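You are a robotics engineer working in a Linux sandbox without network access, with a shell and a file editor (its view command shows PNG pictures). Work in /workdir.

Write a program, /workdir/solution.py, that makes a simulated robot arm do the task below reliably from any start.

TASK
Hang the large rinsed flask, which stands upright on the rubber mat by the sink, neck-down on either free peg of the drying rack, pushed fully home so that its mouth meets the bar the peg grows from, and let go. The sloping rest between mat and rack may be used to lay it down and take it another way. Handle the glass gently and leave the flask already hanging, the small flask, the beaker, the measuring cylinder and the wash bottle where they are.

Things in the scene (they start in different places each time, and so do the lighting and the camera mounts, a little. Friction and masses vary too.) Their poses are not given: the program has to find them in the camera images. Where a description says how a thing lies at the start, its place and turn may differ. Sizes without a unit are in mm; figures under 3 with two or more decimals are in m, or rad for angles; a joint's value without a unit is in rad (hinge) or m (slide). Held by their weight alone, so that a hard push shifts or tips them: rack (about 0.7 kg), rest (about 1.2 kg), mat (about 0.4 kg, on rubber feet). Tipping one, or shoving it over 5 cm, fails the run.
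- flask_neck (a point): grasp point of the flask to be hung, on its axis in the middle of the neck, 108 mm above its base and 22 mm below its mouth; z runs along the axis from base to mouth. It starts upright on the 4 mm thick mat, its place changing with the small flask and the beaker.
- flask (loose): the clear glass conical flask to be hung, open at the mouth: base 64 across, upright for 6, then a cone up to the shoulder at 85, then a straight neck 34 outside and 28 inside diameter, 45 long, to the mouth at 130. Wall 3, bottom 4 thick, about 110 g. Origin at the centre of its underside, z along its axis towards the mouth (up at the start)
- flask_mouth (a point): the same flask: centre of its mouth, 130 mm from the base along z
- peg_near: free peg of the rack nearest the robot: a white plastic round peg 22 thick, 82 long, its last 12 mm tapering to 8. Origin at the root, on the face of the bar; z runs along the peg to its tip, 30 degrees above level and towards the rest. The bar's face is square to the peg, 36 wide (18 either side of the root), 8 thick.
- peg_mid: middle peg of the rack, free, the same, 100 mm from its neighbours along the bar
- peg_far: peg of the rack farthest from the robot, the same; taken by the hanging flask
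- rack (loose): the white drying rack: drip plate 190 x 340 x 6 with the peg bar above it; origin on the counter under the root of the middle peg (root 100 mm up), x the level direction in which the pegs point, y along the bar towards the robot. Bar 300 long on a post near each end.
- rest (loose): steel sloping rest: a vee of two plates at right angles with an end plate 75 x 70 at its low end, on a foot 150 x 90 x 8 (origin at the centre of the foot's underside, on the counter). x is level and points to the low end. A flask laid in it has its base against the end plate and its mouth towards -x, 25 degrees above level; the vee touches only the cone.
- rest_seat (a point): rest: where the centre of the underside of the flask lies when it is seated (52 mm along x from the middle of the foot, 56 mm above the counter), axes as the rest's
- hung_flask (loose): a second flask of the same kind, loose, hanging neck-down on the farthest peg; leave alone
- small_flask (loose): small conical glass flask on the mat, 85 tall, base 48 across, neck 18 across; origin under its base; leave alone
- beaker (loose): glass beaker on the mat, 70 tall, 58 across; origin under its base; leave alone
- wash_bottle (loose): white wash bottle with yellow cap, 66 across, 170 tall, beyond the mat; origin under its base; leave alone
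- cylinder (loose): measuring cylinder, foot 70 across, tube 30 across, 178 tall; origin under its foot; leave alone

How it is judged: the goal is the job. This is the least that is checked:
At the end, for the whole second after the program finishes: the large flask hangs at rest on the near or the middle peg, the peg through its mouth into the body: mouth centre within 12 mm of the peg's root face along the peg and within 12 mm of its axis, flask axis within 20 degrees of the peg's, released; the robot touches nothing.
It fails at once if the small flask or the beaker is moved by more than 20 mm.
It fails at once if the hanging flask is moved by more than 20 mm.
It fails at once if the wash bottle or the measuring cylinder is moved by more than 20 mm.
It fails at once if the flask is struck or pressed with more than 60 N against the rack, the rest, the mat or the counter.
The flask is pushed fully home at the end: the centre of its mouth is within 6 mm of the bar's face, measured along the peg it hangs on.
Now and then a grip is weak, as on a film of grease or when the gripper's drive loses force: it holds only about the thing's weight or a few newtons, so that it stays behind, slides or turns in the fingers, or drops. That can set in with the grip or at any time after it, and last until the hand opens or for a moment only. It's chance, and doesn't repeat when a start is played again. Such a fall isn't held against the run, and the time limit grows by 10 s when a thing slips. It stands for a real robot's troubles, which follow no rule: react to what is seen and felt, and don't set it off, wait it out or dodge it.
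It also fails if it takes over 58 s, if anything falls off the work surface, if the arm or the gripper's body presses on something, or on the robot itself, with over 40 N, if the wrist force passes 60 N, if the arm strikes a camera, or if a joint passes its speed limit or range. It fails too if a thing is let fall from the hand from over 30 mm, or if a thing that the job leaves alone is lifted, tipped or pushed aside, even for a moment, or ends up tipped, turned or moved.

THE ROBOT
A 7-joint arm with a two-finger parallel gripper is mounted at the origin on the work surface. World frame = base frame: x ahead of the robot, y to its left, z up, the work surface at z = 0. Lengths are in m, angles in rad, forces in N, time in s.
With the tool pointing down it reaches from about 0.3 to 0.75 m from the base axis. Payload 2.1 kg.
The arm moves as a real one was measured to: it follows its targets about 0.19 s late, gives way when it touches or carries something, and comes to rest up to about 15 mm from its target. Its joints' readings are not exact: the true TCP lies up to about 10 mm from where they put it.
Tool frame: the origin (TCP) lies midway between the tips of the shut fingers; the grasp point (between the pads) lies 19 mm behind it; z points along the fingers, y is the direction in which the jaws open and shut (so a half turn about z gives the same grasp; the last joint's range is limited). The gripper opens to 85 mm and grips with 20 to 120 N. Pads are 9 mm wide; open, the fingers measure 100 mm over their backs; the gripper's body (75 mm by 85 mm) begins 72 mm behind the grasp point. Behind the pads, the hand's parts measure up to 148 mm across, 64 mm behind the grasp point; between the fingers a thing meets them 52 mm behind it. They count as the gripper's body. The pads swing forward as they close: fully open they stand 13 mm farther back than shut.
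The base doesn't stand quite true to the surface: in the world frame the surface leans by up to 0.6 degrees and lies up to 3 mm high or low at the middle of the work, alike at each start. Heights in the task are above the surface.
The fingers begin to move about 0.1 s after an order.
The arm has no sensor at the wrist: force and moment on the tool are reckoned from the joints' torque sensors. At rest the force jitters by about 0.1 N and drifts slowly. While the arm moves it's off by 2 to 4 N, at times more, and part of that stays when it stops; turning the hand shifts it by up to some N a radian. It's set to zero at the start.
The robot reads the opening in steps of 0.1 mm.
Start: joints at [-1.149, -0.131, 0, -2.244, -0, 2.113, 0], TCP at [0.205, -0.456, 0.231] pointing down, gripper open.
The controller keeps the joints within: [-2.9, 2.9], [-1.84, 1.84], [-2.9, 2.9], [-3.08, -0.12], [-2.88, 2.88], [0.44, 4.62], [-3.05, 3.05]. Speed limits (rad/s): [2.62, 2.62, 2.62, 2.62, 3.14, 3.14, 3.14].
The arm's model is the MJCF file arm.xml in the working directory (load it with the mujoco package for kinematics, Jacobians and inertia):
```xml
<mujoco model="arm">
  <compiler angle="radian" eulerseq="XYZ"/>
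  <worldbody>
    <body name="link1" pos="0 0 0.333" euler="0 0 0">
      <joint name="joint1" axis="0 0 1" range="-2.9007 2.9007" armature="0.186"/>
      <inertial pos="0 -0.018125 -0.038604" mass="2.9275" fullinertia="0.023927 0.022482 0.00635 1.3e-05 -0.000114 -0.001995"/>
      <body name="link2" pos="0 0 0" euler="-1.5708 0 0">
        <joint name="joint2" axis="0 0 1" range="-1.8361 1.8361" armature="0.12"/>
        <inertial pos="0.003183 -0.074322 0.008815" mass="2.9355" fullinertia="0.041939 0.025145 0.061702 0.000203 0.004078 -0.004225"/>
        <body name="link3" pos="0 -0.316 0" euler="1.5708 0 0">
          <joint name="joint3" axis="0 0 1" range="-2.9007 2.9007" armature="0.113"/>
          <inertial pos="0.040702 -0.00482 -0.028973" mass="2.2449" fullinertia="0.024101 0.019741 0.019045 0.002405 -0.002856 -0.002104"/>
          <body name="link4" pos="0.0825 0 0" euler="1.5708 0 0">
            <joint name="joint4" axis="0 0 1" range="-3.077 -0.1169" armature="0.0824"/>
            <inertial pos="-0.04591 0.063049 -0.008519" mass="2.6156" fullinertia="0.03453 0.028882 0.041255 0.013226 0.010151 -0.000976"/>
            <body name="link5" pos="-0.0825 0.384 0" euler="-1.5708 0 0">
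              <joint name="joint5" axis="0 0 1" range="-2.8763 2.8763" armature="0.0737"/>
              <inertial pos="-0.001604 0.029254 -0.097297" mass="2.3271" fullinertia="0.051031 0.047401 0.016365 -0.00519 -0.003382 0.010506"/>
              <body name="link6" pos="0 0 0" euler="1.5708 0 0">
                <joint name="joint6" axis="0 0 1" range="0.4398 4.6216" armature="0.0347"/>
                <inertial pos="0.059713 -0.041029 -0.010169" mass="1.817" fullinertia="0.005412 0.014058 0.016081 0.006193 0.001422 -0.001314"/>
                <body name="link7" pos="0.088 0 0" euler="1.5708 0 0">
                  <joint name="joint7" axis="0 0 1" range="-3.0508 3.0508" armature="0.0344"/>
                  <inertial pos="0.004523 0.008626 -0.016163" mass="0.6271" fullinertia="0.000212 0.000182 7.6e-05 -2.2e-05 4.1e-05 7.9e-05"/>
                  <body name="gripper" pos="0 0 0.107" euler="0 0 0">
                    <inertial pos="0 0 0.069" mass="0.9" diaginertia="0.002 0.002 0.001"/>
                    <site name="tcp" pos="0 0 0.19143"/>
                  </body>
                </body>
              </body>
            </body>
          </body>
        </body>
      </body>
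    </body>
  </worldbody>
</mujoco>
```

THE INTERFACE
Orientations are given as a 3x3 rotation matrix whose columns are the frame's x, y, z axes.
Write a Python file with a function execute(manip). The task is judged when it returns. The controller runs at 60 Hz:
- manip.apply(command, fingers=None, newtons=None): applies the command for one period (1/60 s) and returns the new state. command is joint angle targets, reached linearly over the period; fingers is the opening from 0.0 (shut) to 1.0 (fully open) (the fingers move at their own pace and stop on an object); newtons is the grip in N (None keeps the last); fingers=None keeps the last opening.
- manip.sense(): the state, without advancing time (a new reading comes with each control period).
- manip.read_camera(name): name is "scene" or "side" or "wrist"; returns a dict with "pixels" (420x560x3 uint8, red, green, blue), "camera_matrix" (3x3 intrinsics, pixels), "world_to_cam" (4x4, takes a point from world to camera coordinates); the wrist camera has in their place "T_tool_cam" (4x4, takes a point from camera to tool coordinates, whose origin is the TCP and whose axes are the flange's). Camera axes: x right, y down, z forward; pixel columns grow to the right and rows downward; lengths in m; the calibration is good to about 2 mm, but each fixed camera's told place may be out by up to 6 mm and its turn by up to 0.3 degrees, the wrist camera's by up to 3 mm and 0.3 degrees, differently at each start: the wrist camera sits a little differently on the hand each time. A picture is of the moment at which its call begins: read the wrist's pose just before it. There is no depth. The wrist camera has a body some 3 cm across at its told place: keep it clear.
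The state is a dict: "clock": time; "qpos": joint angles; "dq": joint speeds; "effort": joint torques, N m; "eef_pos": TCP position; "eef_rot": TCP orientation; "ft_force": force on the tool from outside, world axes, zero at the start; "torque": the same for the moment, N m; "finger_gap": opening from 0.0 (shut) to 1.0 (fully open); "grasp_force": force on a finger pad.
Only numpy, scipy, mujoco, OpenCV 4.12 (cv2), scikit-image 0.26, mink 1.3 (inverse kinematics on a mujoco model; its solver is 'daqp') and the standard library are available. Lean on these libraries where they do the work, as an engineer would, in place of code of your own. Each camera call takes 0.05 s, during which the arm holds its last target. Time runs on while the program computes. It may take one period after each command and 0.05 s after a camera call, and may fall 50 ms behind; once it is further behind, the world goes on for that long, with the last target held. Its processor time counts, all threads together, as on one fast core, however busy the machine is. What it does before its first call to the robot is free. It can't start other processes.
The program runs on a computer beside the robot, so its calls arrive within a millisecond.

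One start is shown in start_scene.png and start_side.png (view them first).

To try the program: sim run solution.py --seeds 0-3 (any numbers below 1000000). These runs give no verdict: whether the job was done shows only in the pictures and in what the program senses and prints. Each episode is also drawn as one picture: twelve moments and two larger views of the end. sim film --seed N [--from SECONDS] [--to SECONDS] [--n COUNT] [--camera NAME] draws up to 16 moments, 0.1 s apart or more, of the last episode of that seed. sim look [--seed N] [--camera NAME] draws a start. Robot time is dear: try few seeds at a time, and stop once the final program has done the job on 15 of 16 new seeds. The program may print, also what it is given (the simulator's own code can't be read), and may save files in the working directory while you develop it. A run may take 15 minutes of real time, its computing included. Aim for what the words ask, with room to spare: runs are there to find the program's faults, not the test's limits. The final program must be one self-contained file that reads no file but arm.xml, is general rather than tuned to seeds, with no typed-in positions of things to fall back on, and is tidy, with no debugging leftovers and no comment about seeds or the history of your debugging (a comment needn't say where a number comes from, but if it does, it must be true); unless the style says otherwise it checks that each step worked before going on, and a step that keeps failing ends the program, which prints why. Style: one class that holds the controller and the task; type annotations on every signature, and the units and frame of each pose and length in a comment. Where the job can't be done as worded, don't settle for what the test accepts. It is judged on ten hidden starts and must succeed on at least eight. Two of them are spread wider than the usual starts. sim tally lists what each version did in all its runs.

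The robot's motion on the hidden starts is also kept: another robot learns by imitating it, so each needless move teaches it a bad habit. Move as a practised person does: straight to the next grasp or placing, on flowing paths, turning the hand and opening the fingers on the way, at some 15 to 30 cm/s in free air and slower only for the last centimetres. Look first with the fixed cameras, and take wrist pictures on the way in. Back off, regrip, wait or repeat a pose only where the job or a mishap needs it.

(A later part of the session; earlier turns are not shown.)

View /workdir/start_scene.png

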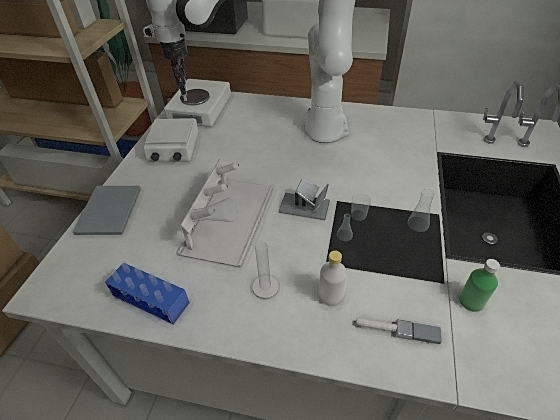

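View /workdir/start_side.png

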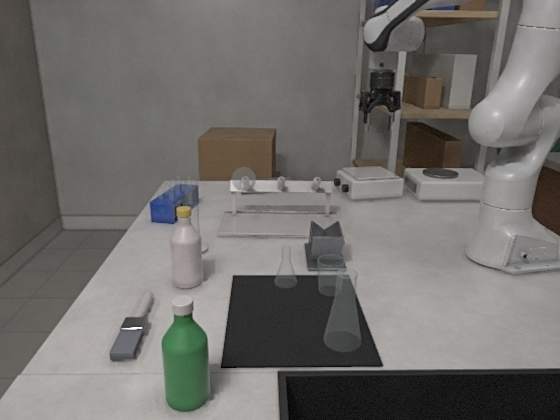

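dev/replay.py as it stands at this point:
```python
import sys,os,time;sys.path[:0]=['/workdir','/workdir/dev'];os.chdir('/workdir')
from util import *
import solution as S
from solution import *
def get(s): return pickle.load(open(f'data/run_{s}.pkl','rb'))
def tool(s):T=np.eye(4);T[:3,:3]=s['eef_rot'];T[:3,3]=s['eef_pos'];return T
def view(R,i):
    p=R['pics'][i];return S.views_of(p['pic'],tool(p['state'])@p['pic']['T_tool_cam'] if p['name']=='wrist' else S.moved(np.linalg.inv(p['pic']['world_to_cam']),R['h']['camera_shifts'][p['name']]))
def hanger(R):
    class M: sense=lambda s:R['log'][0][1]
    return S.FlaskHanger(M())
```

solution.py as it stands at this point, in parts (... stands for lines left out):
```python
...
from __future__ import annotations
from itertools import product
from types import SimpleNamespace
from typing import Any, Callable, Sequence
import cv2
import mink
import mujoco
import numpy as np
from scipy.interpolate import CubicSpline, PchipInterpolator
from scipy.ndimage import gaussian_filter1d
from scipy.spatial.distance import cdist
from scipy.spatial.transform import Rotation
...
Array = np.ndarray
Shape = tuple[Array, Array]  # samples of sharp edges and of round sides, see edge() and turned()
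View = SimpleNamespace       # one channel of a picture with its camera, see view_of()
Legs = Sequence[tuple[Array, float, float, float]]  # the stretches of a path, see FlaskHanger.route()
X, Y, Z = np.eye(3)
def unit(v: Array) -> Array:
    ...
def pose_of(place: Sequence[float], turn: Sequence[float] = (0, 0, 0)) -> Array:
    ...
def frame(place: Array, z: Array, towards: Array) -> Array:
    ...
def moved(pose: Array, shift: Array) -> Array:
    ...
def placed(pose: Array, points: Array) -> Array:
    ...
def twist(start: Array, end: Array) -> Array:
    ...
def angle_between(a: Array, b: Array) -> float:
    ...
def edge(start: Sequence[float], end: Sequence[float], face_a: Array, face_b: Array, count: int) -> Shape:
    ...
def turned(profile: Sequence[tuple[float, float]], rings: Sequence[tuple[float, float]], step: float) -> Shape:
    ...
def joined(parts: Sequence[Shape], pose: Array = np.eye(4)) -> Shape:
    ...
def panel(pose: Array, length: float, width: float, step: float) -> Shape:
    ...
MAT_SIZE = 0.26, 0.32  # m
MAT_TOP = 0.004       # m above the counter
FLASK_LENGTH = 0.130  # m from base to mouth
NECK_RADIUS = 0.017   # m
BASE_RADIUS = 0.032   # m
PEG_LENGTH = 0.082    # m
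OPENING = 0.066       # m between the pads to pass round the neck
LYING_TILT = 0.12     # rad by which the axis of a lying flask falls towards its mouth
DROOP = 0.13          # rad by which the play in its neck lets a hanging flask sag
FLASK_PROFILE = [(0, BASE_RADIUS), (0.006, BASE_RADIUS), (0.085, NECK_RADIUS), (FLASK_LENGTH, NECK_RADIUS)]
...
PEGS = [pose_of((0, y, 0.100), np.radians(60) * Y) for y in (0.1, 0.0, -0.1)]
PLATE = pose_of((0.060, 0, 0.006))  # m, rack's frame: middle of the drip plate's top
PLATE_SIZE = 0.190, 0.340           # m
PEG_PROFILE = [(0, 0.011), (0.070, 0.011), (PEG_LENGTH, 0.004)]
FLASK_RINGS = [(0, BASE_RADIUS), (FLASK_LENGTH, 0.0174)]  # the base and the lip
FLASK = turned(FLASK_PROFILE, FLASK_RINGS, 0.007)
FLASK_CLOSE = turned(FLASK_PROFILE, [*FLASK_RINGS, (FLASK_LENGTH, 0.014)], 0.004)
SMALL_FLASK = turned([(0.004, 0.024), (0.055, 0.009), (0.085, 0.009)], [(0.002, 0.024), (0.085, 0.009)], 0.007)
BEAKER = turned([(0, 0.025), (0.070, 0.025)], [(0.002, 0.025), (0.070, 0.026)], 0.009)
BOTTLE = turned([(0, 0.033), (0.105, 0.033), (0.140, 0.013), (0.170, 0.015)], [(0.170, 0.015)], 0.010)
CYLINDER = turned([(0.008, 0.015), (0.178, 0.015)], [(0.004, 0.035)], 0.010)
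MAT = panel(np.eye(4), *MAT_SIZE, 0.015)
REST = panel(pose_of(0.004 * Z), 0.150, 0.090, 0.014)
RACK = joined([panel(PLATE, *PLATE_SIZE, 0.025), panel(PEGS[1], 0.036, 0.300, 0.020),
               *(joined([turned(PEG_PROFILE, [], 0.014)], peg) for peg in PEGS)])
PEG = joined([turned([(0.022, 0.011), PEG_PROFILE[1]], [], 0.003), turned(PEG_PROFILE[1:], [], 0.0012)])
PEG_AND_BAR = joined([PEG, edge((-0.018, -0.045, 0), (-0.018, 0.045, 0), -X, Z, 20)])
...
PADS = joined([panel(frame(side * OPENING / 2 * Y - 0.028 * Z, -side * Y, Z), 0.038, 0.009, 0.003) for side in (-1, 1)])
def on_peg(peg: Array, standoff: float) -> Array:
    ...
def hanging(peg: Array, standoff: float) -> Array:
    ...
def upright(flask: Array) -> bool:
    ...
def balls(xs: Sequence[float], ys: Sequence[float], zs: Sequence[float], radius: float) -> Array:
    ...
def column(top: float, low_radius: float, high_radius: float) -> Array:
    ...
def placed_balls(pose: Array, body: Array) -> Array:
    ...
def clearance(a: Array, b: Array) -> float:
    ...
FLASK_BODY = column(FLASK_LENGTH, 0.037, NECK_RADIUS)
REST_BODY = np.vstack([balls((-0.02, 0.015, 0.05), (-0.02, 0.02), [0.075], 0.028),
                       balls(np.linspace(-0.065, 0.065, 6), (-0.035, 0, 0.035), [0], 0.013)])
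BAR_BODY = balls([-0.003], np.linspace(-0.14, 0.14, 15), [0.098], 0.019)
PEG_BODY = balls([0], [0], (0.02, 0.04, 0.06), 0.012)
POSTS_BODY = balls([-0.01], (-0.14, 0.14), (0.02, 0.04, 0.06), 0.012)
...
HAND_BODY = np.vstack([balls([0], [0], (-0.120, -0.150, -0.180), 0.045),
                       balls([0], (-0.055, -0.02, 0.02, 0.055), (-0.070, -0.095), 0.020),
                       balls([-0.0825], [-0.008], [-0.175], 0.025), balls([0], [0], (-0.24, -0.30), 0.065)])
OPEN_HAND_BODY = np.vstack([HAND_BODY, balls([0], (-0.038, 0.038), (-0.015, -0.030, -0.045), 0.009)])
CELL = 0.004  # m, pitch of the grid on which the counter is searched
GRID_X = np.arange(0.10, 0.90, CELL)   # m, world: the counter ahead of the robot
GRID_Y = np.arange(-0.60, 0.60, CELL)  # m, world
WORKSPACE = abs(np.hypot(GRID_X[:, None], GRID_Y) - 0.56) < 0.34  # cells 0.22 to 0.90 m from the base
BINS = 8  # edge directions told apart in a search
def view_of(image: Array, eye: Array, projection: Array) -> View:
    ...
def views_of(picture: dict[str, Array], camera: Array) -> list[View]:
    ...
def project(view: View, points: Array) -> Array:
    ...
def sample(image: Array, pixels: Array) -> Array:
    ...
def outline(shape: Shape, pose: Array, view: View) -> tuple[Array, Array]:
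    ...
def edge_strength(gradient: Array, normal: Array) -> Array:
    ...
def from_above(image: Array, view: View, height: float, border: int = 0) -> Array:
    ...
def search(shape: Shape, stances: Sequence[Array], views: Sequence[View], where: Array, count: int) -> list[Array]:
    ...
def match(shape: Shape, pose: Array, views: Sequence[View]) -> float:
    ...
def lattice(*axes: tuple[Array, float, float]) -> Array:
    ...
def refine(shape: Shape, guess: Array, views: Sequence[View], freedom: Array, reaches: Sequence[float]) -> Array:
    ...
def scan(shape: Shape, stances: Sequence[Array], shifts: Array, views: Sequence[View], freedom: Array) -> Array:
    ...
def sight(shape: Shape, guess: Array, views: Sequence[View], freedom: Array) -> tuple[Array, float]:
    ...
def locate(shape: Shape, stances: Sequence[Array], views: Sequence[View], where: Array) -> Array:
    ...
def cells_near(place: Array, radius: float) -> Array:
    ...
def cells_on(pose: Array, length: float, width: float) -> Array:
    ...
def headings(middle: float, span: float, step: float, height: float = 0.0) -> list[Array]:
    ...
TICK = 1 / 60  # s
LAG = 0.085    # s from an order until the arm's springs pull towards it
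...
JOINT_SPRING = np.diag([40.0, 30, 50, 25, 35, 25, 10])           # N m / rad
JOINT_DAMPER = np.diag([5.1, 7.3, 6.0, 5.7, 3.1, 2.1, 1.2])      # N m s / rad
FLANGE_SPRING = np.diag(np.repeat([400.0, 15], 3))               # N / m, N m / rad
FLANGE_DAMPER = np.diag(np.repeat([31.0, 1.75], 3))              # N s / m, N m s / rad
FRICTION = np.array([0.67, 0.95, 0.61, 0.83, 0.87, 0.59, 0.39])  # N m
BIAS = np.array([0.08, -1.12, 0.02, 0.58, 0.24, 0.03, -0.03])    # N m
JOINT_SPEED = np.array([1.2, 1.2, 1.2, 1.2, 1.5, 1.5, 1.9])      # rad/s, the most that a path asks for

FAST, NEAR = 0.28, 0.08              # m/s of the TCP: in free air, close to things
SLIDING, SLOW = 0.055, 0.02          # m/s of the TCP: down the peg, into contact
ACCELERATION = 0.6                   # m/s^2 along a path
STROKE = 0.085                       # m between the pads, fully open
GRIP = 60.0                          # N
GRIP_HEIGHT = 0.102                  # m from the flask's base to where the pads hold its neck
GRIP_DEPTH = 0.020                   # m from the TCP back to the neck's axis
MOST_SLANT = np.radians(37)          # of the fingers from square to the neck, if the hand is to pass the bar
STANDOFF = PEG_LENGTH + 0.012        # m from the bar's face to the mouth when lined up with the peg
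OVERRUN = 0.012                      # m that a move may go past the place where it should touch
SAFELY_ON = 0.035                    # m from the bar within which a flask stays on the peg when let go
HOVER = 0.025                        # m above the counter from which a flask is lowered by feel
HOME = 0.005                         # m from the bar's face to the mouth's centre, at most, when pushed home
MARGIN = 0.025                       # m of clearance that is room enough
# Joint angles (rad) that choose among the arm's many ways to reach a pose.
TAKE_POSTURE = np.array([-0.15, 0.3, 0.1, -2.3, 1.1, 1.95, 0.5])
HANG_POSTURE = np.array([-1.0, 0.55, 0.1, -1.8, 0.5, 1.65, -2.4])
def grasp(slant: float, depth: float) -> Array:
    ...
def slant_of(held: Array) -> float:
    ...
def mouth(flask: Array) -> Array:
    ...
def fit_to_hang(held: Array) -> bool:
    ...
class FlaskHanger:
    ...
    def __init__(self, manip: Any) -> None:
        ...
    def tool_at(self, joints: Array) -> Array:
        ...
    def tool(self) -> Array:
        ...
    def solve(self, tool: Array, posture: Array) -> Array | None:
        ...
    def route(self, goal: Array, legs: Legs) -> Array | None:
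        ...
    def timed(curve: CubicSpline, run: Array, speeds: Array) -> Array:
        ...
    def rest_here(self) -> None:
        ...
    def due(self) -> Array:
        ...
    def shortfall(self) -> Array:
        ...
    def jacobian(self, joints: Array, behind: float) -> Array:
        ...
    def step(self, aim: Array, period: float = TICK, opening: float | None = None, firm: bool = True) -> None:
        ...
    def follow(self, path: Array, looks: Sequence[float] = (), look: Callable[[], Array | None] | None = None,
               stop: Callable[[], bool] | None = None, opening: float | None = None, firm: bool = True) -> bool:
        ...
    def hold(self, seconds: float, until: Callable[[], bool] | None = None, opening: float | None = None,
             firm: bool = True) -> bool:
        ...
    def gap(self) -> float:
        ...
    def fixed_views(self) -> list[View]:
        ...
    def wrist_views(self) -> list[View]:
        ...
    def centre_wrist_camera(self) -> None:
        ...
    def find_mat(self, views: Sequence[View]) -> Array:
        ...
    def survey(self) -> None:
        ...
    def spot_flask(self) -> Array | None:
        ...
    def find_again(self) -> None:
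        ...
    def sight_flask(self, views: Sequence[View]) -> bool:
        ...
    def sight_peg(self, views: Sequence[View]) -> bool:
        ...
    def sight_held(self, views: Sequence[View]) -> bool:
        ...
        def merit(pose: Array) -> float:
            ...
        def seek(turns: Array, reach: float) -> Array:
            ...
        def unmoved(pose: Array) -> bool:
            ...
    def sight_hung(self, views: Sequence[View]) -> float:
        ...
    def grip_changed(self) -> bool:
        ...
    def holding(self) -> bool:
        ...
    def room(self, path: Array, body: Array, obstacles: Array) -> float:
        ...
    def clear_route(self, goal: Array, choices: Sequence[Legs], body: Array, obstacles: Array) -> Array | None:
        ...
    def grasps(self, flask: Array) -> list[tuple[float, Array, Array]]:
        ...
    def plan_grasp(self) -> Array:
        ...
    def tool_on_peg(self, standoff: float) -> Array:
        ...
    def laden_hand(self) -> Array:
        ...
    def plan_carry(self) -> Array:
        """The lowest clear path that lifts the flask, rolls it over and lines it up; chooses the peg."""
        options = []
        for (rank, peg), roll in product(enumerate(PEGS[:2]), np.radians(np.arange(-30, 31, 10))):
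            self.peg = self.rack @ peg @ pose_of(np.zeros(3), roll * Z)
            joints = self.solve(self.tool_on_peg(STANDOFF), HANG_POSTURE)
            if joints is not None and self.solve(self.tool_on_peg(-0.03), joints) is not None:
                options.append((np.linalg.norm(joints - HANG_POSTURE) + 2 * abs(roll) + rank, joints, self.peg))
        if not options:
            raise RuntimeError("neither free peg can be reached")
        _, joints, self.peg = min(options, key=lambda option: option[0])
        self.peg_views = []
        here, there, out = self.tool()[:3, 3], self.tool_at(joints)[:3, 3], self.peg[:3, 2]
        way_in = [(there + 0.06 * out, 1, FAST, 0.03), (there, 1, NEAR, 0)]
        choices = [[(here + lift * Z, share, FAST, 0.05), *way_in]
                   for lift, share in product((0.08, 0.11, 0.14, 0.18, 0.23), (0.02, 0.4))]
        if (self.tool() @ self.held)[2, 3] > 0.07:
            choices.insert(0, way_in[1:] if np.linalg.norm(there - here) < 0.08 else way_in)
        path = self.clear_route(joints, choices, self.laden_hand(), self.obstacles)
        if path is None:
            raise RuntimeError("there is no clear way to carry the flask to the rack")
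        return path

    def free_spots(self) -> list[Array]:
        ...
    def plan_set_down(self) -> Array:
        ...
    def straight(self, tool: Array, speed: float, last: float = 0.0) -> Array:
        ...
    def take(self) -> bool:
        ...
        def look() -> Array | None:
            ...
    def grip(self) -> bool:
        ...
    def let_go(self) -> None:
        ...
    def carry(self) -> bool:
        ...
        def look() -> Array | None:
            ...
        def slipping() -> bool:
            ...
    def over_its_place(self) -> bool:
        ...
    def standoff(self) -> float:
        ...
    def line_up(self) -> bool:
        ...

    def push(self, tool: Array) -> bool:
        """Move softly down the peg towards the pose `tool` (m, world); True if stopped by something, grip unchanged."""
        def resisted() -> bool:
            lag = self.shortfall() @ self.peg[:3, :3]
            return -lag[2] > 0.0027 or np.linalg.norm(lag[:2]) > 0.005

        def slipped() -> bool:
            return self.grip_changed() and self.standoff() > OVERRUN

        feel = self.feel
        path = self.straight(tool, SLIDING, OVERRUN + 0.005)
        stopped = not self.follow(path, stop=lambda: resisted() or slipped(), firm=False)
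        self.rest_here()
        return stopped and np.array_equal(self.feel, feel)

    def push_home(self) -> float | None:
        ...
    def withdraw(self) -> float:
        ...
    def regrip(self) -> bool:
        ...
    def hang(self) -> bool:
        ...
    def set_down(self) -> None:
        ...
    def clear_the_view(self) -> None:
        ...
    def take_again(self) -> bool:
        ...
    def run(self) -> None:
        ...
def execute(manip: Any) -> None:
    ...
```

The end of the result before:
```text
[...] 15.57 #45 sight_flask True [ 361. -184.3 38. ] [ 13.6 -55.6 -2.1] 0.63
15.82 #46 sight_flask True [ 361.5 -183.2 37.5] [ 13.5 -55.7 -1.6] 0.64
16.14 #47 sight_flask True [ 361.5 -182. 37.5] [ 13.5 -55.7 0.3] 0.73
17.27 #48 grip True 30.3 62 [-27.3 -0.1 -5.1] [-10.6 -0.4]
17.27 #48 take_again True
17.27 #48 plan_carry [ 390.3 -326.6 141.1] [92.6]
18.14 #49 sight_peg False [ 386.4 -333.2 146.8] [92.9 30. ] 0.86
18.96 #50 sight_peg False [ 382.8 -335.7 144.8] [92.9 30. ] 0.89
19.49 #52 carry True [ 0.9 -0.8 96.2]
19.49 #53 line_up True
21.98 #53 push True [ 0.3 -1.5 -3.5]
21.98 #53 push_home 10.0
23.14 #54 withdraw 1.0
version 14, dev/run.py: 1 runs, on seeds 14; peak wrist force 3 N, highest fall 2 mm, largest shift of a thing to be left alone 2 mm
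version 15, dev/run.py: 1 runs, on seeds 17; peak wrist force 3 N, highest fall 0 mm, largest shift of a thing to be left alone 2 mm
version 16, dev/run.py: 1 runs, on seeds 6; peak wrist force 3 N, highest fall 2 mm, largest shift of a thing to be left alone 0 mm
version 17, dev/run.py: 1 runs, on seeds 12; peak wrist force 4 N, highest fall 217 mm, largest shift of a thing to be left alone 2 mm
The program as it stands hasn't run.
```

```bash
cd /workdir/dev; cat > t9.py <<'E'
from replay import *
A=[];B=[];C=[];tt=np.arange(-1.2,.6,1/60)
for s in sys.argv[1:]:
    R=get(s);h=hanger(R);g=lambda k:np.array([x[k] for c,x in R['log']]);t=g('clock');t0=[float(l.split()[0]) for l in R['text'] if 'push_home' in l][0];P=R['h']['peg'][:3,2]
    z=g('eef_pos')@P*1e3;d=np.array([h.tool_at(q)[:3,3] for q in R['err']])@P*1e3
    A.append(np.interp(tt+t0,t,z-np.interp(t0,t,z)).clip(-3,8));B.append(np.interp(tt+t0,t,z-d))
plot(tt+2,dict(pos=np.array(A).T,lag=np.array(B).T),W=1100,H=260)
E
python t9.py 14 17 6 12 11 16 18
```

View /workdir/pics/p.png

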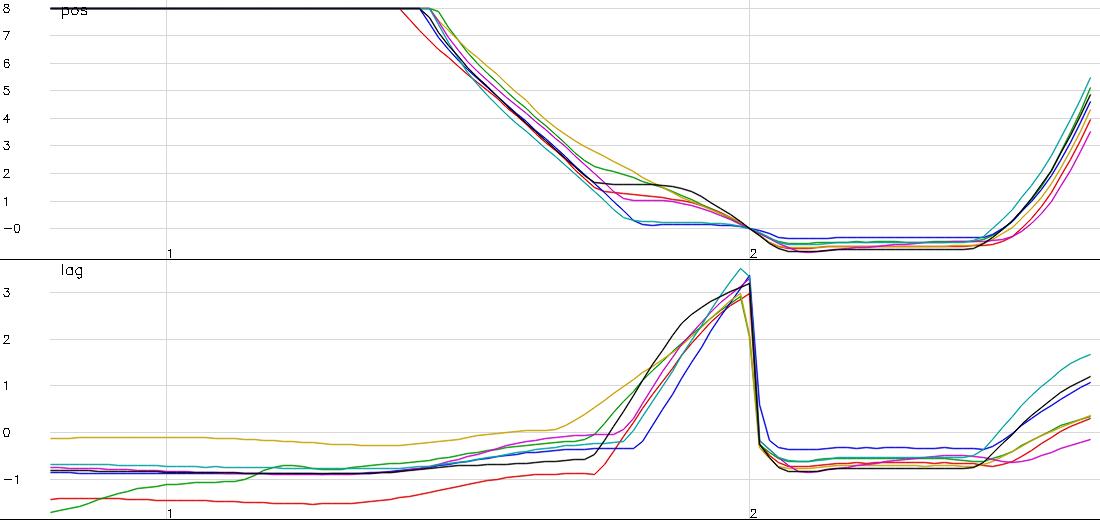

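```bash
cd /workdir/dev; python - <<'E'
def between(s,a,b,new): i=s.index(a);j=s.index(b,i);return s[:i]+new+s[j:]
s=open('part3.py').read()
s=between(s,"        def resisted","        def slipped",'''        lags: list[float] = []  # m by which the hand is held back along the peg, tick by tick

        def resisted() -> bool:
            """The rack slides at about 2 N, so at the bar the first rise of the lag is enough."""
            lag = self.shortfall() @ self.peg[:3, :3]
            lags.append(-lag[2])
            touched = self.standoff() < 0.003 and lags[-1] - min(lags[-12:]) > 0.0009
            return touched or lags[-1] > 0.0023 or np.linalg.norm(lag[:2]) > 0.005

''')
s=s.replace("SLIDING, OVERRUN + 0.005","SLIDING, OVERRUN + 0.007")
open('part3.py','w').write(s)
E
sed -i 's/SLIDING, SLOW = 0.055, 0.02 /SLIDING, SLOW = 0.06, 0.015 /; s/OVERRUN = 0.012/OVERRUN = 0.010/' part2.py; cat part?.py > ../solution.py
cat > t10.py <<'E'
from replay import *
d=load(0);T=tool(d['state'])@d['wrist']['T_tool_cam'];c=dict(world_to_cam=np.linalg.inv(T),camera_matrix=d['wrist']['camera_matrix'])
V=[views_of(load(s)[n],np.linalg.inv(load(s)[n]['world_to_cam']))[0] for s in range(14) for n in ('scene','side')]
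ims=[]
for n,v,cr in (('side',V[1],(150,215,320,420)),):
  it=[]
  for z in (.06,.075,.09):
    a,b,e=[back(c,u/2,w/2,z) for u,w in ((265,390),(632,478),(552,778))];it.append((joined([edge(a,b,Z,-Z,12),edge(b,e,Z,-Z,6)]),np.eye(4)));print(z,a,b,e)
  montage([draw(S,d[n],v,it,6,cr)],1)
R=get(12);rng=np.random.default_rng(0);fails={};out=[]
for k in range(300):
    h=hanger(R);h.mat=R['h']['mat']
    while 1:
        g=rng.uniform([.41,.13],[.61,.38],(3,2))
        if (cdist(g,g)+np.eye(3)).min()>.075 and cdist(g[:1],g[1:]).min()>.085:break
    h.flask,bk,sm=[pose_of((*x,.004)) for x in g]
    h.rack=pose_of((*rng.uniform([.37,-.43],[.6,-.25]),0),rng.uniform(1.57-.35,1.57+.35)*Z);rest=pose_of((*rng.uniform([.4,max(-.1,h.rack[1,3]+.26)],[.56,.025]),0),rng.uniform(1,2)*Z)
    bot=pose_of((*rng.uniform([.68,.05],[.8,.15]),0));cyl=pose_of((*rng.uniform([.7,-.1],[.8,0]),0))
    h.obstacles=np.vstack([placed_balls(pose, body) for pose, body in ((bk, column(0.080, 0.033, 0.035)), (sm, column(0.085, 0.027, 0.011)),(bot, column(0.170, 0.045, 0.028)), (cyl, column(0.178, 0.036, 0.020)), (rest, REST_BODY),(h.rack, BAR_BODY), (h.rack, POSTS_BODY), *((h.rack @ peg, PEG_BODY) for peg in PEGS),(hanging(h.rack @ PEGS[2], 0.0), FLASK_BODY), (np.eye(4), column(0.4, 0.11, 0.11)))])
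    try:
        t=time.time();P=h.plan_grasp();t1=time.time();h.state=dict(h.state,qpos=P[-1]);h.rest_here();Q=h.plan_carry();t2=time.time();h.state=dict(h.state,qpos=Q[-1]);h.rest_here();I=h.straight(h.tool_on_peg(-.01),.06,.017)
        out.append([h.room(P,OPEN_HAND_BODY,h.obstacles)*1e3,h.room(Q,h.laden_hand(),h.obstacles)*1e3,h.room(I,OPEN_HAND_BODY[:-6],h.obstacles)*1e3,len(P)/60,len(Q)/60,t1-t,t2-t1,max((abs(np.diff(x,axis=0))*60/[2.62,2.62,2.62,2.62,3.14,3.14,3.14]).max() for x in (P,Q,I)),np.degrees(slant_of(h.held)),(np.linalg.inv(h.rack)@h.peg)[1,3],max(h.tool_at(q)[2,3] for q in Q)])
    except RuntimeError as e: print(k,e,g.round(2).ravel(),h.rack[:2,3],rest[:2,3])
print(np.percentile(out,[0,5,50,95,100],axis=0).round(2))
E
OMP_NUM_THREADS=1 python t10.py
```

View /workdir/pics/z.png

```text
0.06 [ 0.1084 -0.5069  0.06  ] [ 0.2627 -0.48    0.06  ] [ 0.2939 -0.6322  0.06  ]
0.075 [ 0.1114 -0.5013  0.075 ] [ 0.2591 -0.4755  0.075 ] [ 0.2889 -0.6211  0.075 ]
0.09 [ 0.1145 -0.4956  0.09  ] [ 0.2554 -0.471   0.09  ] [ 0.2838 -0.61    0.09  ]
292 neither free peg can be reached [0.61 0.34 0.59 0.2  0.44 0.3 ] [ 0.5708 -0.4205] [ 0.462  -0.0965]
[[  9.68  -0.57 -12.1    3.7    3.03   0.03   0.02   0.61  22.     0.1    0.18]
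 [ 16.84  15.     3.59   3.85   3.18   0.03   0.02   0.61  22.     0.1    0.18]
 [ 27.04  16.89   7.68   4.32   3.65   0.04   0.03   0.61  22.     0.1    0.18]
 [ 47.29  16.92   7.68   4.68   4.05   0.05   0.06   0.62  32.     0.1    0.2 ]
 [ 73.01  16.93   7.69   4.82   4.33   0.1    0.16   0.63  32.     0.1    0.23]]
```

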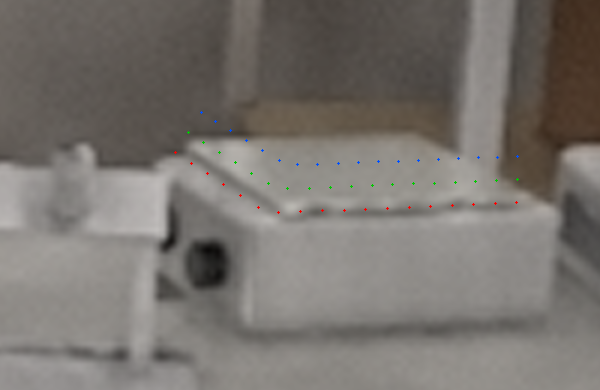

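```bash
cd /workdir/dev; sed -i 's/enumerate(PEGS\[:2\]), np.radians(np.arange(-30, 31, 10))):/enumerate(PEGS[:2]), np.radians([-10, 0, 10])):/; s/self.tool_on_peg(-0.03), joints/self.tool_on_peg(-2 * OVERRUN), joints/' part3.py; cat part?.py > ../solution.py; OMP_NUM_THREADS=1 python t10.py | tail -n +4; sed -n '/def survey/,/def spot_flask/p;/# -* planning/,$p' ../solution.py; awk 'length>120{print FNR": "length}' ../solution.py; wc -l ../solution.py
```

```text
26 neither free peg can be reached [0.51 0.18 0.6  0.18 0.52 0.28] [ 0.5674 -0.346 ] [0.4838 0.0202]
56 neither free peg can be reached [0.59 0.32 0.59 0.21 0.42 0.36] [ 0.5027 -0.4221] [0.4514 0.019 ]
74 neither free peg can be reached [0.54 0.15 0.43 0.23 0.54 0.34] [ 0.5664 -0.3604] [ 0.4223 -0.0162]
88 neither free peg can be reached [0.42 0.35 0.5  0.32 0.52 0.15] [ 0.5388 -0.407 ] [ 0.4819 -0.0193]
115 neither free peg can be reached [0.46 0.3  0.56 0.3  0.43 0.2 ] [ 0.5272 -0.3841] [ 0.4707 -0.031 ]
129 neither free peg can be reached [0.58 0.28 0.56 0.17 0.46 0.23] [ 0.5106 -0.398 ] [ 0.4522 -0.0062]
292 neither free peg can be reached [0.61 0.34 0.59 0.2  0.44 0.3 ] [ 0.5708 -0.4205] [ 0.462  -0.0965]
[[ 9.68 -0.57 -0.12  3.7   3.03  0.02  0.01  0.61 22.    0.1   0.18]
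 [16.52 15.02  3.61  3.85  3.18  0.03  0.02  0.61 22.    0.1   0.18]
 [27.23 16.89  7.68  4.32  3.63  0.04  0.02  0.61 22.    0.1   0.18]
 [47.42 16.92  7.68  4.68  4.02  0.05  0.05  0.62 32.    0.1   0.18]
 [73.01 16.93  7.69  4.82  4.33  0.12  0.14  0.62 32.    0.1   0.23]]
    def survey(self) -> None:
        """Find the flask, the rack and all that must be avoided with the fixed cameras."""
        both = self.fixed_views()
        mat = self.mat = self.find_mat(both)
        views, self.first_tints = both[::2], [view.image for view in both[1::2]]
        free, poses = cells_on(mat, *MAT_SIZE), []
        for shape in (FLASK, BEAKER, SMALL_FLASK):
            poses.append(locate(shape, [pose_of(MAT_TOP * Z)], views, free))
            free &= ~cells_near(poses[-1][:3, 3], 0.05)
        self.flask, beaker, small_flask = poses
        free = WORKSPACE & ~cells_on(mat, *np.add(MAT_SIZE, 0.06))
        self.rack = locate(RACK, headings(np.pi / 2, 0.7, 0.05), views, free)
        free &= ~cells_on(self.rack @ PLATE, *np.add(PLATE_SIZE, 0.06))
        between = (GRID_Y > self.rack[1, 3]) & (GRID_Y < mat[1, 3])
        rest = locate(REST, headings(np.pi / 2, 0.9, 0.1), views, free & between)
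        free &= ~cells_near(rest[:3, 3], 0.08) & (GRID_X[:, None] > mat[0, 3]) & (GRID_Y > self.rack[1, 3])
        free &= GRID_Y < mat[1, 3] + MAT_SIZE[1] / 2
        bottle = locate(BOTTLE, [np.eye(4)], views, free)
        cylinder = locate(CYLINDER, [np.eye(4)], views[:1], free & ~cells_near(bottle[:3, 3], 0.06))
        for name, shape, pose in (("flask", FLASK, self.flask), ("rack", RACK, self.rack)):
            if match(shape, pose, views) < 0.35:
                raise RuntimeError(f"the {name} is not to be seen")
        self.obstacles = np.vstack([placed_balls(pose, body) for pose, body in (
            (beaker, column(0.080, 0.033, 0.035)), (small_flask, column(0.085, 0.027, 0.011)),
            (bottle, column(0.170, 0.045, 0.028)), (cylinder, column(0.178, 0.036, 0.020)), (rest, REST_BODY),
            (self.rack, BAR_BODY), (self.rack, POSTS_BODY), *((self.rack @ peg, PEG_BODY) for peg in PEGS),
            (hanging(self.rack @ PEGS[2], 0.0), FLASK_BODY), (np.eye(4), column(0.4, 0.11, 0.11)))])

    def spot_flask(self) -> Array | None:
    # ------------------------------------------------------------ planning

    def room(self, path: Array, body: Array, obstacles: Array) -> float:
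        """The least clearance (m) along a path between balls on the tool (m, tool frame) and others (m, world)."""
        return min(clearance(placed_balls(self.tool_at(joints), body), obstacles) for joints in path[::-5])

    def clear_route(self, goal: Array, choices: Sequence[Legs], body: Array, obstacles: Array) -> Array | None:
        """The first of the routes along which `body` (m, tool frame) has room, or failing that the roomiest."""
        needed = min(MARGIN, *(self.room(joints[None], body, obstacles) for joints in (self.aim, goal))) - 0.003
        best, most = None, min(needed, 0.005) - 0.002
        for legs in choices:
            path = self.route(goal, legs)
            room = -1.0 if path is None else self.room(path, body, obstacles)
            if room > most:
                best, most = path, room
            if room > needed:
                break
        return best

    def grasps(self, flask: Array) -> list[tuple[float, Array, Array]]:
        """Ways to take a flask at a pose (m, world), best first: cost, joint angles, its pose in the tool frame."""
        if upright(flask):
            depth, postures = GRIP_DEPTH, [TAKE_POSTURE]
            slants, bearings = np.radians([22, 27, 32]), np.radians(np.arange(-60, 61, 12))
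            flask = frame(flask[:3, 3], flask[:3, 2], self.tool_at(TAKE_POSTURE)[:3, 2])
        else:  # from above, with the fingertips, which keeps them off the counter
            swing = np.arctan2(flask[1, 3], flask[0, 3])
            depth, postures = 0.012, [np.array([swing, 0.2, 0, -2.3, 0, 2.4, roll]) for roll in (-2, 0, 2)]
            slants, bearings = np.radians(np.arange(-30, 31, 10)), np.zeros(1)
            flask = frame(flask[:3, 3], flask[:3, 2], -Z)
        options = []
        for slant, bearing in product(slants, bearings):
            held = grasp(slant, depth)
            tool = flask @ pose_of(np.zeros(3), bearing * Z) @ np.linalg.inv(held)
            room = clearance(placed_balls(tool, OPEN_HAND_BODY), self.obstacles)
            posture = min(postures, key=lambda joints: np.linalg.norm(twist(self.tool_at(joints), tool)[3:]))
            joints = self.solve(tool, posture) if room > 0.002 else None
            if joints is not None:
                cost = np.linalg.norm(joints - posture) + abs(bearing) / 2 + 4 * abs(slant)
                options.append((cost + 80 * max(0, MARGIN - room), joints, held))
        return sorted(options, key=lambda option: option[0])

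    def plan_grasp(self) -> Array:
        """The path to the handiest grasp of the neck that has room; sets how the flask will be held."""
        here = self.tool()
        obstacles = np.vstack([self.obstacles, placed_balls(self.flask, FLASK_BODY) - [0, 0, 0, 0.012]])
        for _, joints, held in self.grasps(self.flask)[:6]:
            tool = self.tool_at(joints)
            place, fingers = tool[:3, 3], tool[:3, 2]
            choices = [[(place - 0.15 * fingers + rise * Z, 0.95, FAST, 0.10),
                        (place - 0.05 * fingers, 1, 0.18, 0.02), (place, 1, NEAR, 0)] for rise in (0.03, 0.06, 0.10)]
            choices += [[(here[:3, 3] + rise * Z, 0.05, FAST, 0.05), *choices[-1]] for rise in (0.08, 0.16)]
            if (abs(twist(here, tool)) < np.repeat([0.12, 0.35], 3)).all():
                choices.insert(0, [(place - 0.05 * fingers, 1, 0.18, 0.015), (place, 1, NEAR, 0)])
            path = self.clear_route(joints, choices, OPEN_HAND_BODY, obstacles)
            if path is not None:
                self.flask, self.held = tool @ held, held
                return path
        raise RuntimeError("there is no room to grasp the flask")

    def tool_on_peg(self, standoff: float) -> Array:
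        """The tool pose (m, world) that puts the flask's mouth on the peg's axis, `standoff` (m) from the bar."""
        return on_peg(self.peg, standoff) @ np.linalg.inv(self.held)

    def laden_hand(self) -> Array:
        """Balls (m, tool frame) that fill the hand and the flask in it."""
        return np.vstack([HAND_BODY, placed_balls(self.held, FLASK_BODY)])

    def plan_carry(self) -> Array:
        """The lowest clear path that lifts the flask, rolls it over and lines it up; chooses the peg."""
        options = []
        for (rank, peg), roll in product(enumerate(PEGS[:2]), np.radians([-10, 0, 10])):
            self.peg = self.rack @ peg @ pose_of(np.zeros(3), roll * Z)
            joints = self.solve(self.tool_on_peg(STANDOFF), HANG_POSTURE)
            if joints is not None and self.solve(self.tool_on_peg(-2 * OVERRUN), joints) is not None:
                options.append((np.linalg.norm(joints - HANG_POSTURE) + 2 * abs(roll) + rank, joints, self.peg))
        if not options:
            raise RuntimeError("neither free peg can be reached")
        _, joints, self.peg = min(options, key=lambda option: option[0])
        self.peg_views = []
        here, there, out = self.tool()[:3, 3], self.tool_at(joints)[:3, 3], self.peg[:3, 2]
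        way_in = [(there + 0.06 * out, 1, FAST, 0.03), (there, 1, NEAR, 0)]
        choices = [[(here + lift * Z, share, FAST, 0.05), *way_in]
                   for lift, share in product((0.08, 0.11, 0.14, 0.18, 0.23), (0.02, 0.4))]
        if (self.tool() @ self.held)[2, 3] > 0.07:
            choices.insert(0, way_in[1:] if np.linalg.norm(there - here) < 0.08 else way_in)
        path = self.clear_route(joints, choices, self.laden_hand(), self.obstacles)
        if path is None:
            raise RuntimeError("there is no clear way to carry the flask to the rack")
        return path

    def free_spots(self) -> list[Array]:
        """Places (m, world) on the mat or between it and the rack to stand the flask on, nearest first."""
        on_mat = cells_on(self.mat, *np.subtract(MAT_SIZE, 0.1))
        bare = ~cells_on(self.mat, *np.add(MAT_SIZE, 0.1)) & ~cells_on(self.rack @ PLATE, *np.add(PLATE_SIZE, 0.12))
        bare &= (GRID_Y > self.rack[1, 3]) & (GRID_Y < self.mat[1, 3])
        handy = cells_near(np.zeros(3), 0.66) & ~cells_near(np.zeros(3), 0.36)
        spots = [np.array([GRID_X[i], GRID_Y[j], MAT_TOP * on_mat[i, j]])
                 for i, j in 8 * np.argwhere(((on_mat | bare) & handy)[::8, ::8])]
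        spots = [spot for spot in spots if clearance(placed_balls(pose_of(spot), FLASK_BODY), self.obstacles) > MARGIN]
        if upright(self.flask):
            spots.append(self.flask[:3, 3])
        above = mouth(self.tool() @ self.held)
        return sorted(spots, key=lambda spot: np.linalg.norm((spot - above)[:2]))

    def plan_set_down(self) -> Array:
        """A path that brings the flask upright to just above a free spot; sets where it is to stand."""
        here = self.tool()
        level = frame(np.zeros(3), Z, np.cross((here @ self.held)[:3, 1], Z))
        for spot in self.free_spots()[:25]:
            options = []
            for bearing in np.radians(np.arange(0, 360, 20)):
                flask = pose_of(spot, bearing * Z) @ level
                tool = flask @ np.linalg.inv(self.held)
                hand = placed_balls(tool, OPEN_HAND_BODY)
                if min(clearance(hand, self.obstacles), (hand[:, 2] - hand[:, 3]).min()) > 0.015:
                    joints = self.solve(moved(tool, HOVER * Z), self.aim)
                    if joints is not None:
                        options.append((np.linalg.norm(twist(here, tool)[3:]), joints, flask))
            if not options or not self.grasps(pose_of(spot)):
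                continue
            _, joints, flask = min(options, key=lambda option: option[0])
            there = self.tool_at(joints)[:3, 3]
            height = max(here[2, 3] - there[2], 0.02)
            choices = [[(there + rise * Z, 1, FAST, 0.04), (there, 1, 0.15, 0)]
                       for rise in (height / 2, height, height + 0.05, height + 0.1)]
            path = self.clear_route(joints, choices, self.laden_hand(), self.obstacles)
            if path is not None:
                self.flask = flask
                return path
        raise RuntimeError("there is nowhere to stand the slipping flask")

    def straight(self, tool: Array, speed: float, last: float = 0.0) -> Array:
        """A straight path to the pose `tool` (m, world) at `speed` (m/s), slow for the `last` stretch (m)."""
        joints, place = self.solve(tool, self.aim), tool[:3, 3]
        way = place - self.tool_at(self.aim)[:3, 3]
        share = last / max(np.linalg.norm(way), 1.1 * last, 1e-6)
        legs = [(place - share * way, 1 - share, speed, 0), (place, 1, SLOW, 0)] if last else [(place, 1, speed, 0)]
        path = None if joints is None else self.route(joints, legs)
        if path is None:
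            raise RuntimeError("a straight move leaves the arm's reach")
        return path

    # ------------------------------------------------------------ the task

    def take(self) -> bool:
        """Go to the flask and grip its neck; False if it is not there."""
        seen: list[bool] = []

        def look() -> Array | None:
            """The grasp pose (m, world) as now seen; None if the flask is still unseen from close by."""
            distance = np.linalg.norm(mouth(self.tool() @ self.held) - mouth(self.flask))
            if distance > 0.19:
                self.centre_wrist_camera()
            else:
                seen.append(self.sight_flask(self.wrist_views()))
            return self.flask @ np.linalg.inv(self.held) if any(seen[-2:]) or distance > 0.075 else None

        looks = [0.13, 0.085, 0.045] if self.wrist_shift.any() else [0.25, 0.13, 0.085, 0.045]
        return self.follow(self.plan_grasp(), looks, look, opening=OPENING) and self.grip()

    def grip(self) -> bool:
        """Close the fingers on the neck and see how the flask sits in them; False if they miss it."""
        self.hold(0.7, lambda: self.state["grasp_force"] > 0.5 * GRIP, opening=0.0)
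        self.hold(3 * TICK)
        views, tool = self.wrist_views(), self.tool()
        shifts = lattice((tool[:3, 0], 0.003, 0.001), (tool[:3, 1], 0.006, 0.001))
        pose = scan(FLASK_CLOSE, [self.flask], shifts, views, np.diag([0.001] * 3 + [0.01, 0.01, 0]))
        self.held = np.linalg.inv(tool) @ pose
        self.clarity = match(FLASK_CLOSE, pose, views[1:])
        self.feel = np.array([self.gap(), self.state["grasp_force"]])
        return abs(self.gap() - 2 * NECK_RADIUS) < 0.008

    def let_go(self) -> None:
        """Stop pressing and open the fingers."""
        self.rest_here()
        if not self.hold(1.0, lambda: self.gap() > OPENING - 0.015, opening=OPENING, firm=False):
            raise RuntimeError("the fingers do not open")

    def carry(self) -> bool:
        """Bring the flask in line with the peg; False if it slips too far on the way or gives on lifting."""
        def look() -> Array | None:
            views = self.wrist_views()
            if not self.sight_held(views) and (self.over_its_place() or not fit_to_hang(self.held)):
                return None
            if np.linalg.norm(twist(self.tool(), self.tool_on_peg(STANDOFF))[:3]) < 0.045:
                self.sight_peg(views)
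            return self.tool_on_peg(STANDOFF)

        def slipping() -> bool:
            if not self.grip_changed():
                return False
            return self.over_its_place() or not self.holding() or look() is None

        return self.follow(self.plan_carry(), (0.65, 0.5, 0.35, 0.2, 0.09, 0.026, 0.013, 0.003), look, slipping)

    def over_its_place(self) -> bool:
        """Whether the flask in the hand is upright over the place where it stood or is to stand."""
        flask = self.tool() @ self.held
        return upright(self.flask) and upright(flask) and np.linalg.norm(mouth(flask)[:2] - self.flask[:2, 3]) < 0.015

    def standoff(self) -> float:
        """How far (m) the mouth of the flask in the hand is from the bar's face."""
        return mouth(np.linalg.inv(self.peg) @ self.tool() @ self.held)[2]

    def line_up(self) -> bool:
        """Make sure by sight that the mouth is before the peg's tip; False if the flask has slipped too far."""
        for _ in range(7):
            views = self.wrist_views()
            self.sight_held(views)
            if not (self.holding() and fit_to_hang(self.held)):
                return False
            if self.sight_peg(views):
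                off = np.linalg.inv(self.peg) @ self.tool() @ self.held
                if np.linalg.norm(mouth(off)[:2]) < 0.002 and angle_between(off[:3, 2], -Z) < 0.03:
                    return True
                self.follow(self.straight(self.tool_on_peg(STANDOFF), NEAR))
            elif not self.peg_views:  # from further off the peg stands against another background
                self.follow(self.straight(moved(self.tool(), -0.012 * self.peg[:3, 0]), NEAR))
        raise RuntimeError("the flask cannot be lined up with the peg")

    def push(self, tool: Array) -> bool:
        """Move softly down the peg towards the pose `tool` (m, world); True if stopped by something, grip unchanged."""
        lags: list[float] = []  # m by which the hand is held back along the peg, tick by tick

        def resisted() -> bool:
            """The rack slides at about 2 N, so at the bar the first rise of the lag is enough."""
            lag = self.shortfall() @ self.peg[:3, :3]
            lags.append(-lag[2])
            touched = self.standoff() < 0.003 and lags[-1] - min(lags[-12:]) > 0.0009
            return touched or lags[-1] > 0.0023 or np.linalg.norm(lag[:2]) > 0.005

        def slipped() -> bool:
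            return self.grip_changed() and self.standoff() > OVERRUN

        feel = self.feel
        path = self.straight(tool, SLIDING, OVERRUN + 0.007)
        stopped = not self.follow(path, stop=lambda: resisted() or slipped(), firm=False)
        self.rest_here()
        return stopped and np.array_equal(self.feel, feel)

    def push_home(self) -> float | None:
        """Slide the flask down the peg to the bar, truing it if it slips or sticks.

        Returns the largest gap (m) seen afterwards that still passes as home, which is wider
        if the bar was plainly felt; None if the flask has to be taken anew.
        """
        for attempt in range(6):
            if self.standoff() > PEG_LENGTH and not self.line_up():
                return None
            felt = self.push(self.tool_on_peg(-OVERRUN))
            if self.standoff() < OVERRUN:
                return 2 * HOME if felt and -OVERRUN / 2 < self.standoff() < 0.002 else HOME
            self.hold(0.15, firm=False)
            self.grip_changed()
            self.sight_held(self.wrist_views())
            if not self.holding():
                return HOME if self.standoff() < SAFELY_ON else None
            if self.standoff() < SAFELY_ON and (attempt > 1 or not fit_to_hang(self.held)):
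                return HOME
            afresh = self.standoff() > PEG_LENGTH - 0.015 or attempt in (2, 5) or not fit_to_hang(self.held)
            self.follow(self.straight(self.tool_on_peg(self.standoff() + 0.003), SLOW), firm=False)
            if afresh:
                self.follow(self.straight(self.tool_on_peg(STANDOFF), NEAR), firm=False)
        return None

    def withdraw(self) -> float:
        """Let go and lift the hand off the hanging flask; returns how far (m) its mouth is seen to be from the bar."""
        self.let_go()
        self.follow(self.straight(moved(self.tool(), 0.07 * Z), FAST))
        return self.sight_hung(self.wrist_views())

    def regrip(self) -> bool:
        """Put the open fingers, which are close by, round the neck and grip it; False if they miss it."""
        self.flask = frame(self.flask[:3, 3], self.flask[:3, 2], self.tool()[:3, 2])
        slant = min(slant_of(np.linalg.inv(self.tool()) @ self.flask), MOST_SLANT - 0.08)
        self.follow(self.straight(self.flask @ np.linalg.inv(grasp(slant, GRIP_DEPTH)), NEAR))
        return self.grip()

    def hang(self) -> bool:
        """Hang the flask that is in the hand and leave it; False if it has to be taken anew."""
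        allowed = self.push_home() if self.carry() else None
        for tries_left in (3, 2, 1, 0):
            if allowed is None:
                return False
            gap = self.withdraw()
            if gap < allowed:
                return True
            if tries_left and self.regrip():
                self.follow(self.straight(self.tool_on_peg(gap + 0.003), SLOW), firm=False)
                allowed = self.push_home()
        raise RuntimeError("the flask does not stay against the bar")

    def set_down(self) -> None:
        """Stand a slipping flask down by feel, unless it is lost first."""
        for _ in range(4):
            self.sight_held(self.wrist_views())
            if not self.holding():
                return
            if self.over_its_place():
                break
            self.follow(self.plan_set_down(), stop=lambda: not self.holding())
        else:
            raise RuntimeError("the slipping flask cannot be brought upright")
        tool = self.tool()
        flask = tool @ self.held
        self.flask = frame(np.r_[placed(flask, GRIP_HEIGHT * Z)[:2], self.flask[2, 3]], Z, flask[:3, 0])
        path = self.straight(moved(self.flask @ np.linalg.inv(self.held), -OVERRUN / 2 * Z), NEAR, OVERRUN)
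        self.follow(path, stop=lambda: self.shortfall()[2] < -0.003 or not self.holding(), firm=False)

    def clear_the_view(self) -> None:
        """Raise the empty hand out of the fixed cameras' way, unless it is high already."""
        here = self.tool()
        if here[2, 3] < 0.28:
            self.follow(self.straight(moved(here, (0.3 - here[2, 3]) * Z), FAST), opening=OPENING)

    def take_again(self) -> bool:
        """After a mishap, get a fresh grip on the flask wherever it is; False if that fails too."""
        if self.holding() and self.gap() < OPENING - 0.015:
            self.set_down()
        self.let_go()
        if not self.sight_flask(self.wrist_views()):
            self.find_again()
            return self.take()
        held = np.linalg.inv(self.tool()) @ self.flask
        if np.linalg.norm(mouth(held)) < 0.07:
            if upright(self.flask) and abs(slant_of(held)) < MOST_SLANT and abs(mouth(held)[1]) < 0.012:
                return self.regrip()
            self.follow(self.straight(moved(self.tool(), 0.03 * Z - 0.05 * self.tool()[:3, 2]), FAST))
        return self.take()

    def run(self) -> None:
        """The whole task; raises RuntimeError with the reason if it cannot be done."""
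        self.survey()
        for attempt in range(5):
            gripped = self.take_again() if attempt else self.take()
            if gripped and self.hang():
                print("The flask hangs on the peg, against the bar.")
                return
        raise RuntimeError("the flask keeps slipping or cannot be gripped")


def execute(manip: Any) -> None:
    """Do the task, or print why it cannot be done."""
    try:
        FlaskHanger(manip).run()
    except RuntimeError as error:
        print(f"Stopped: {error}.")
580: 121
1180 ../solution.py
```

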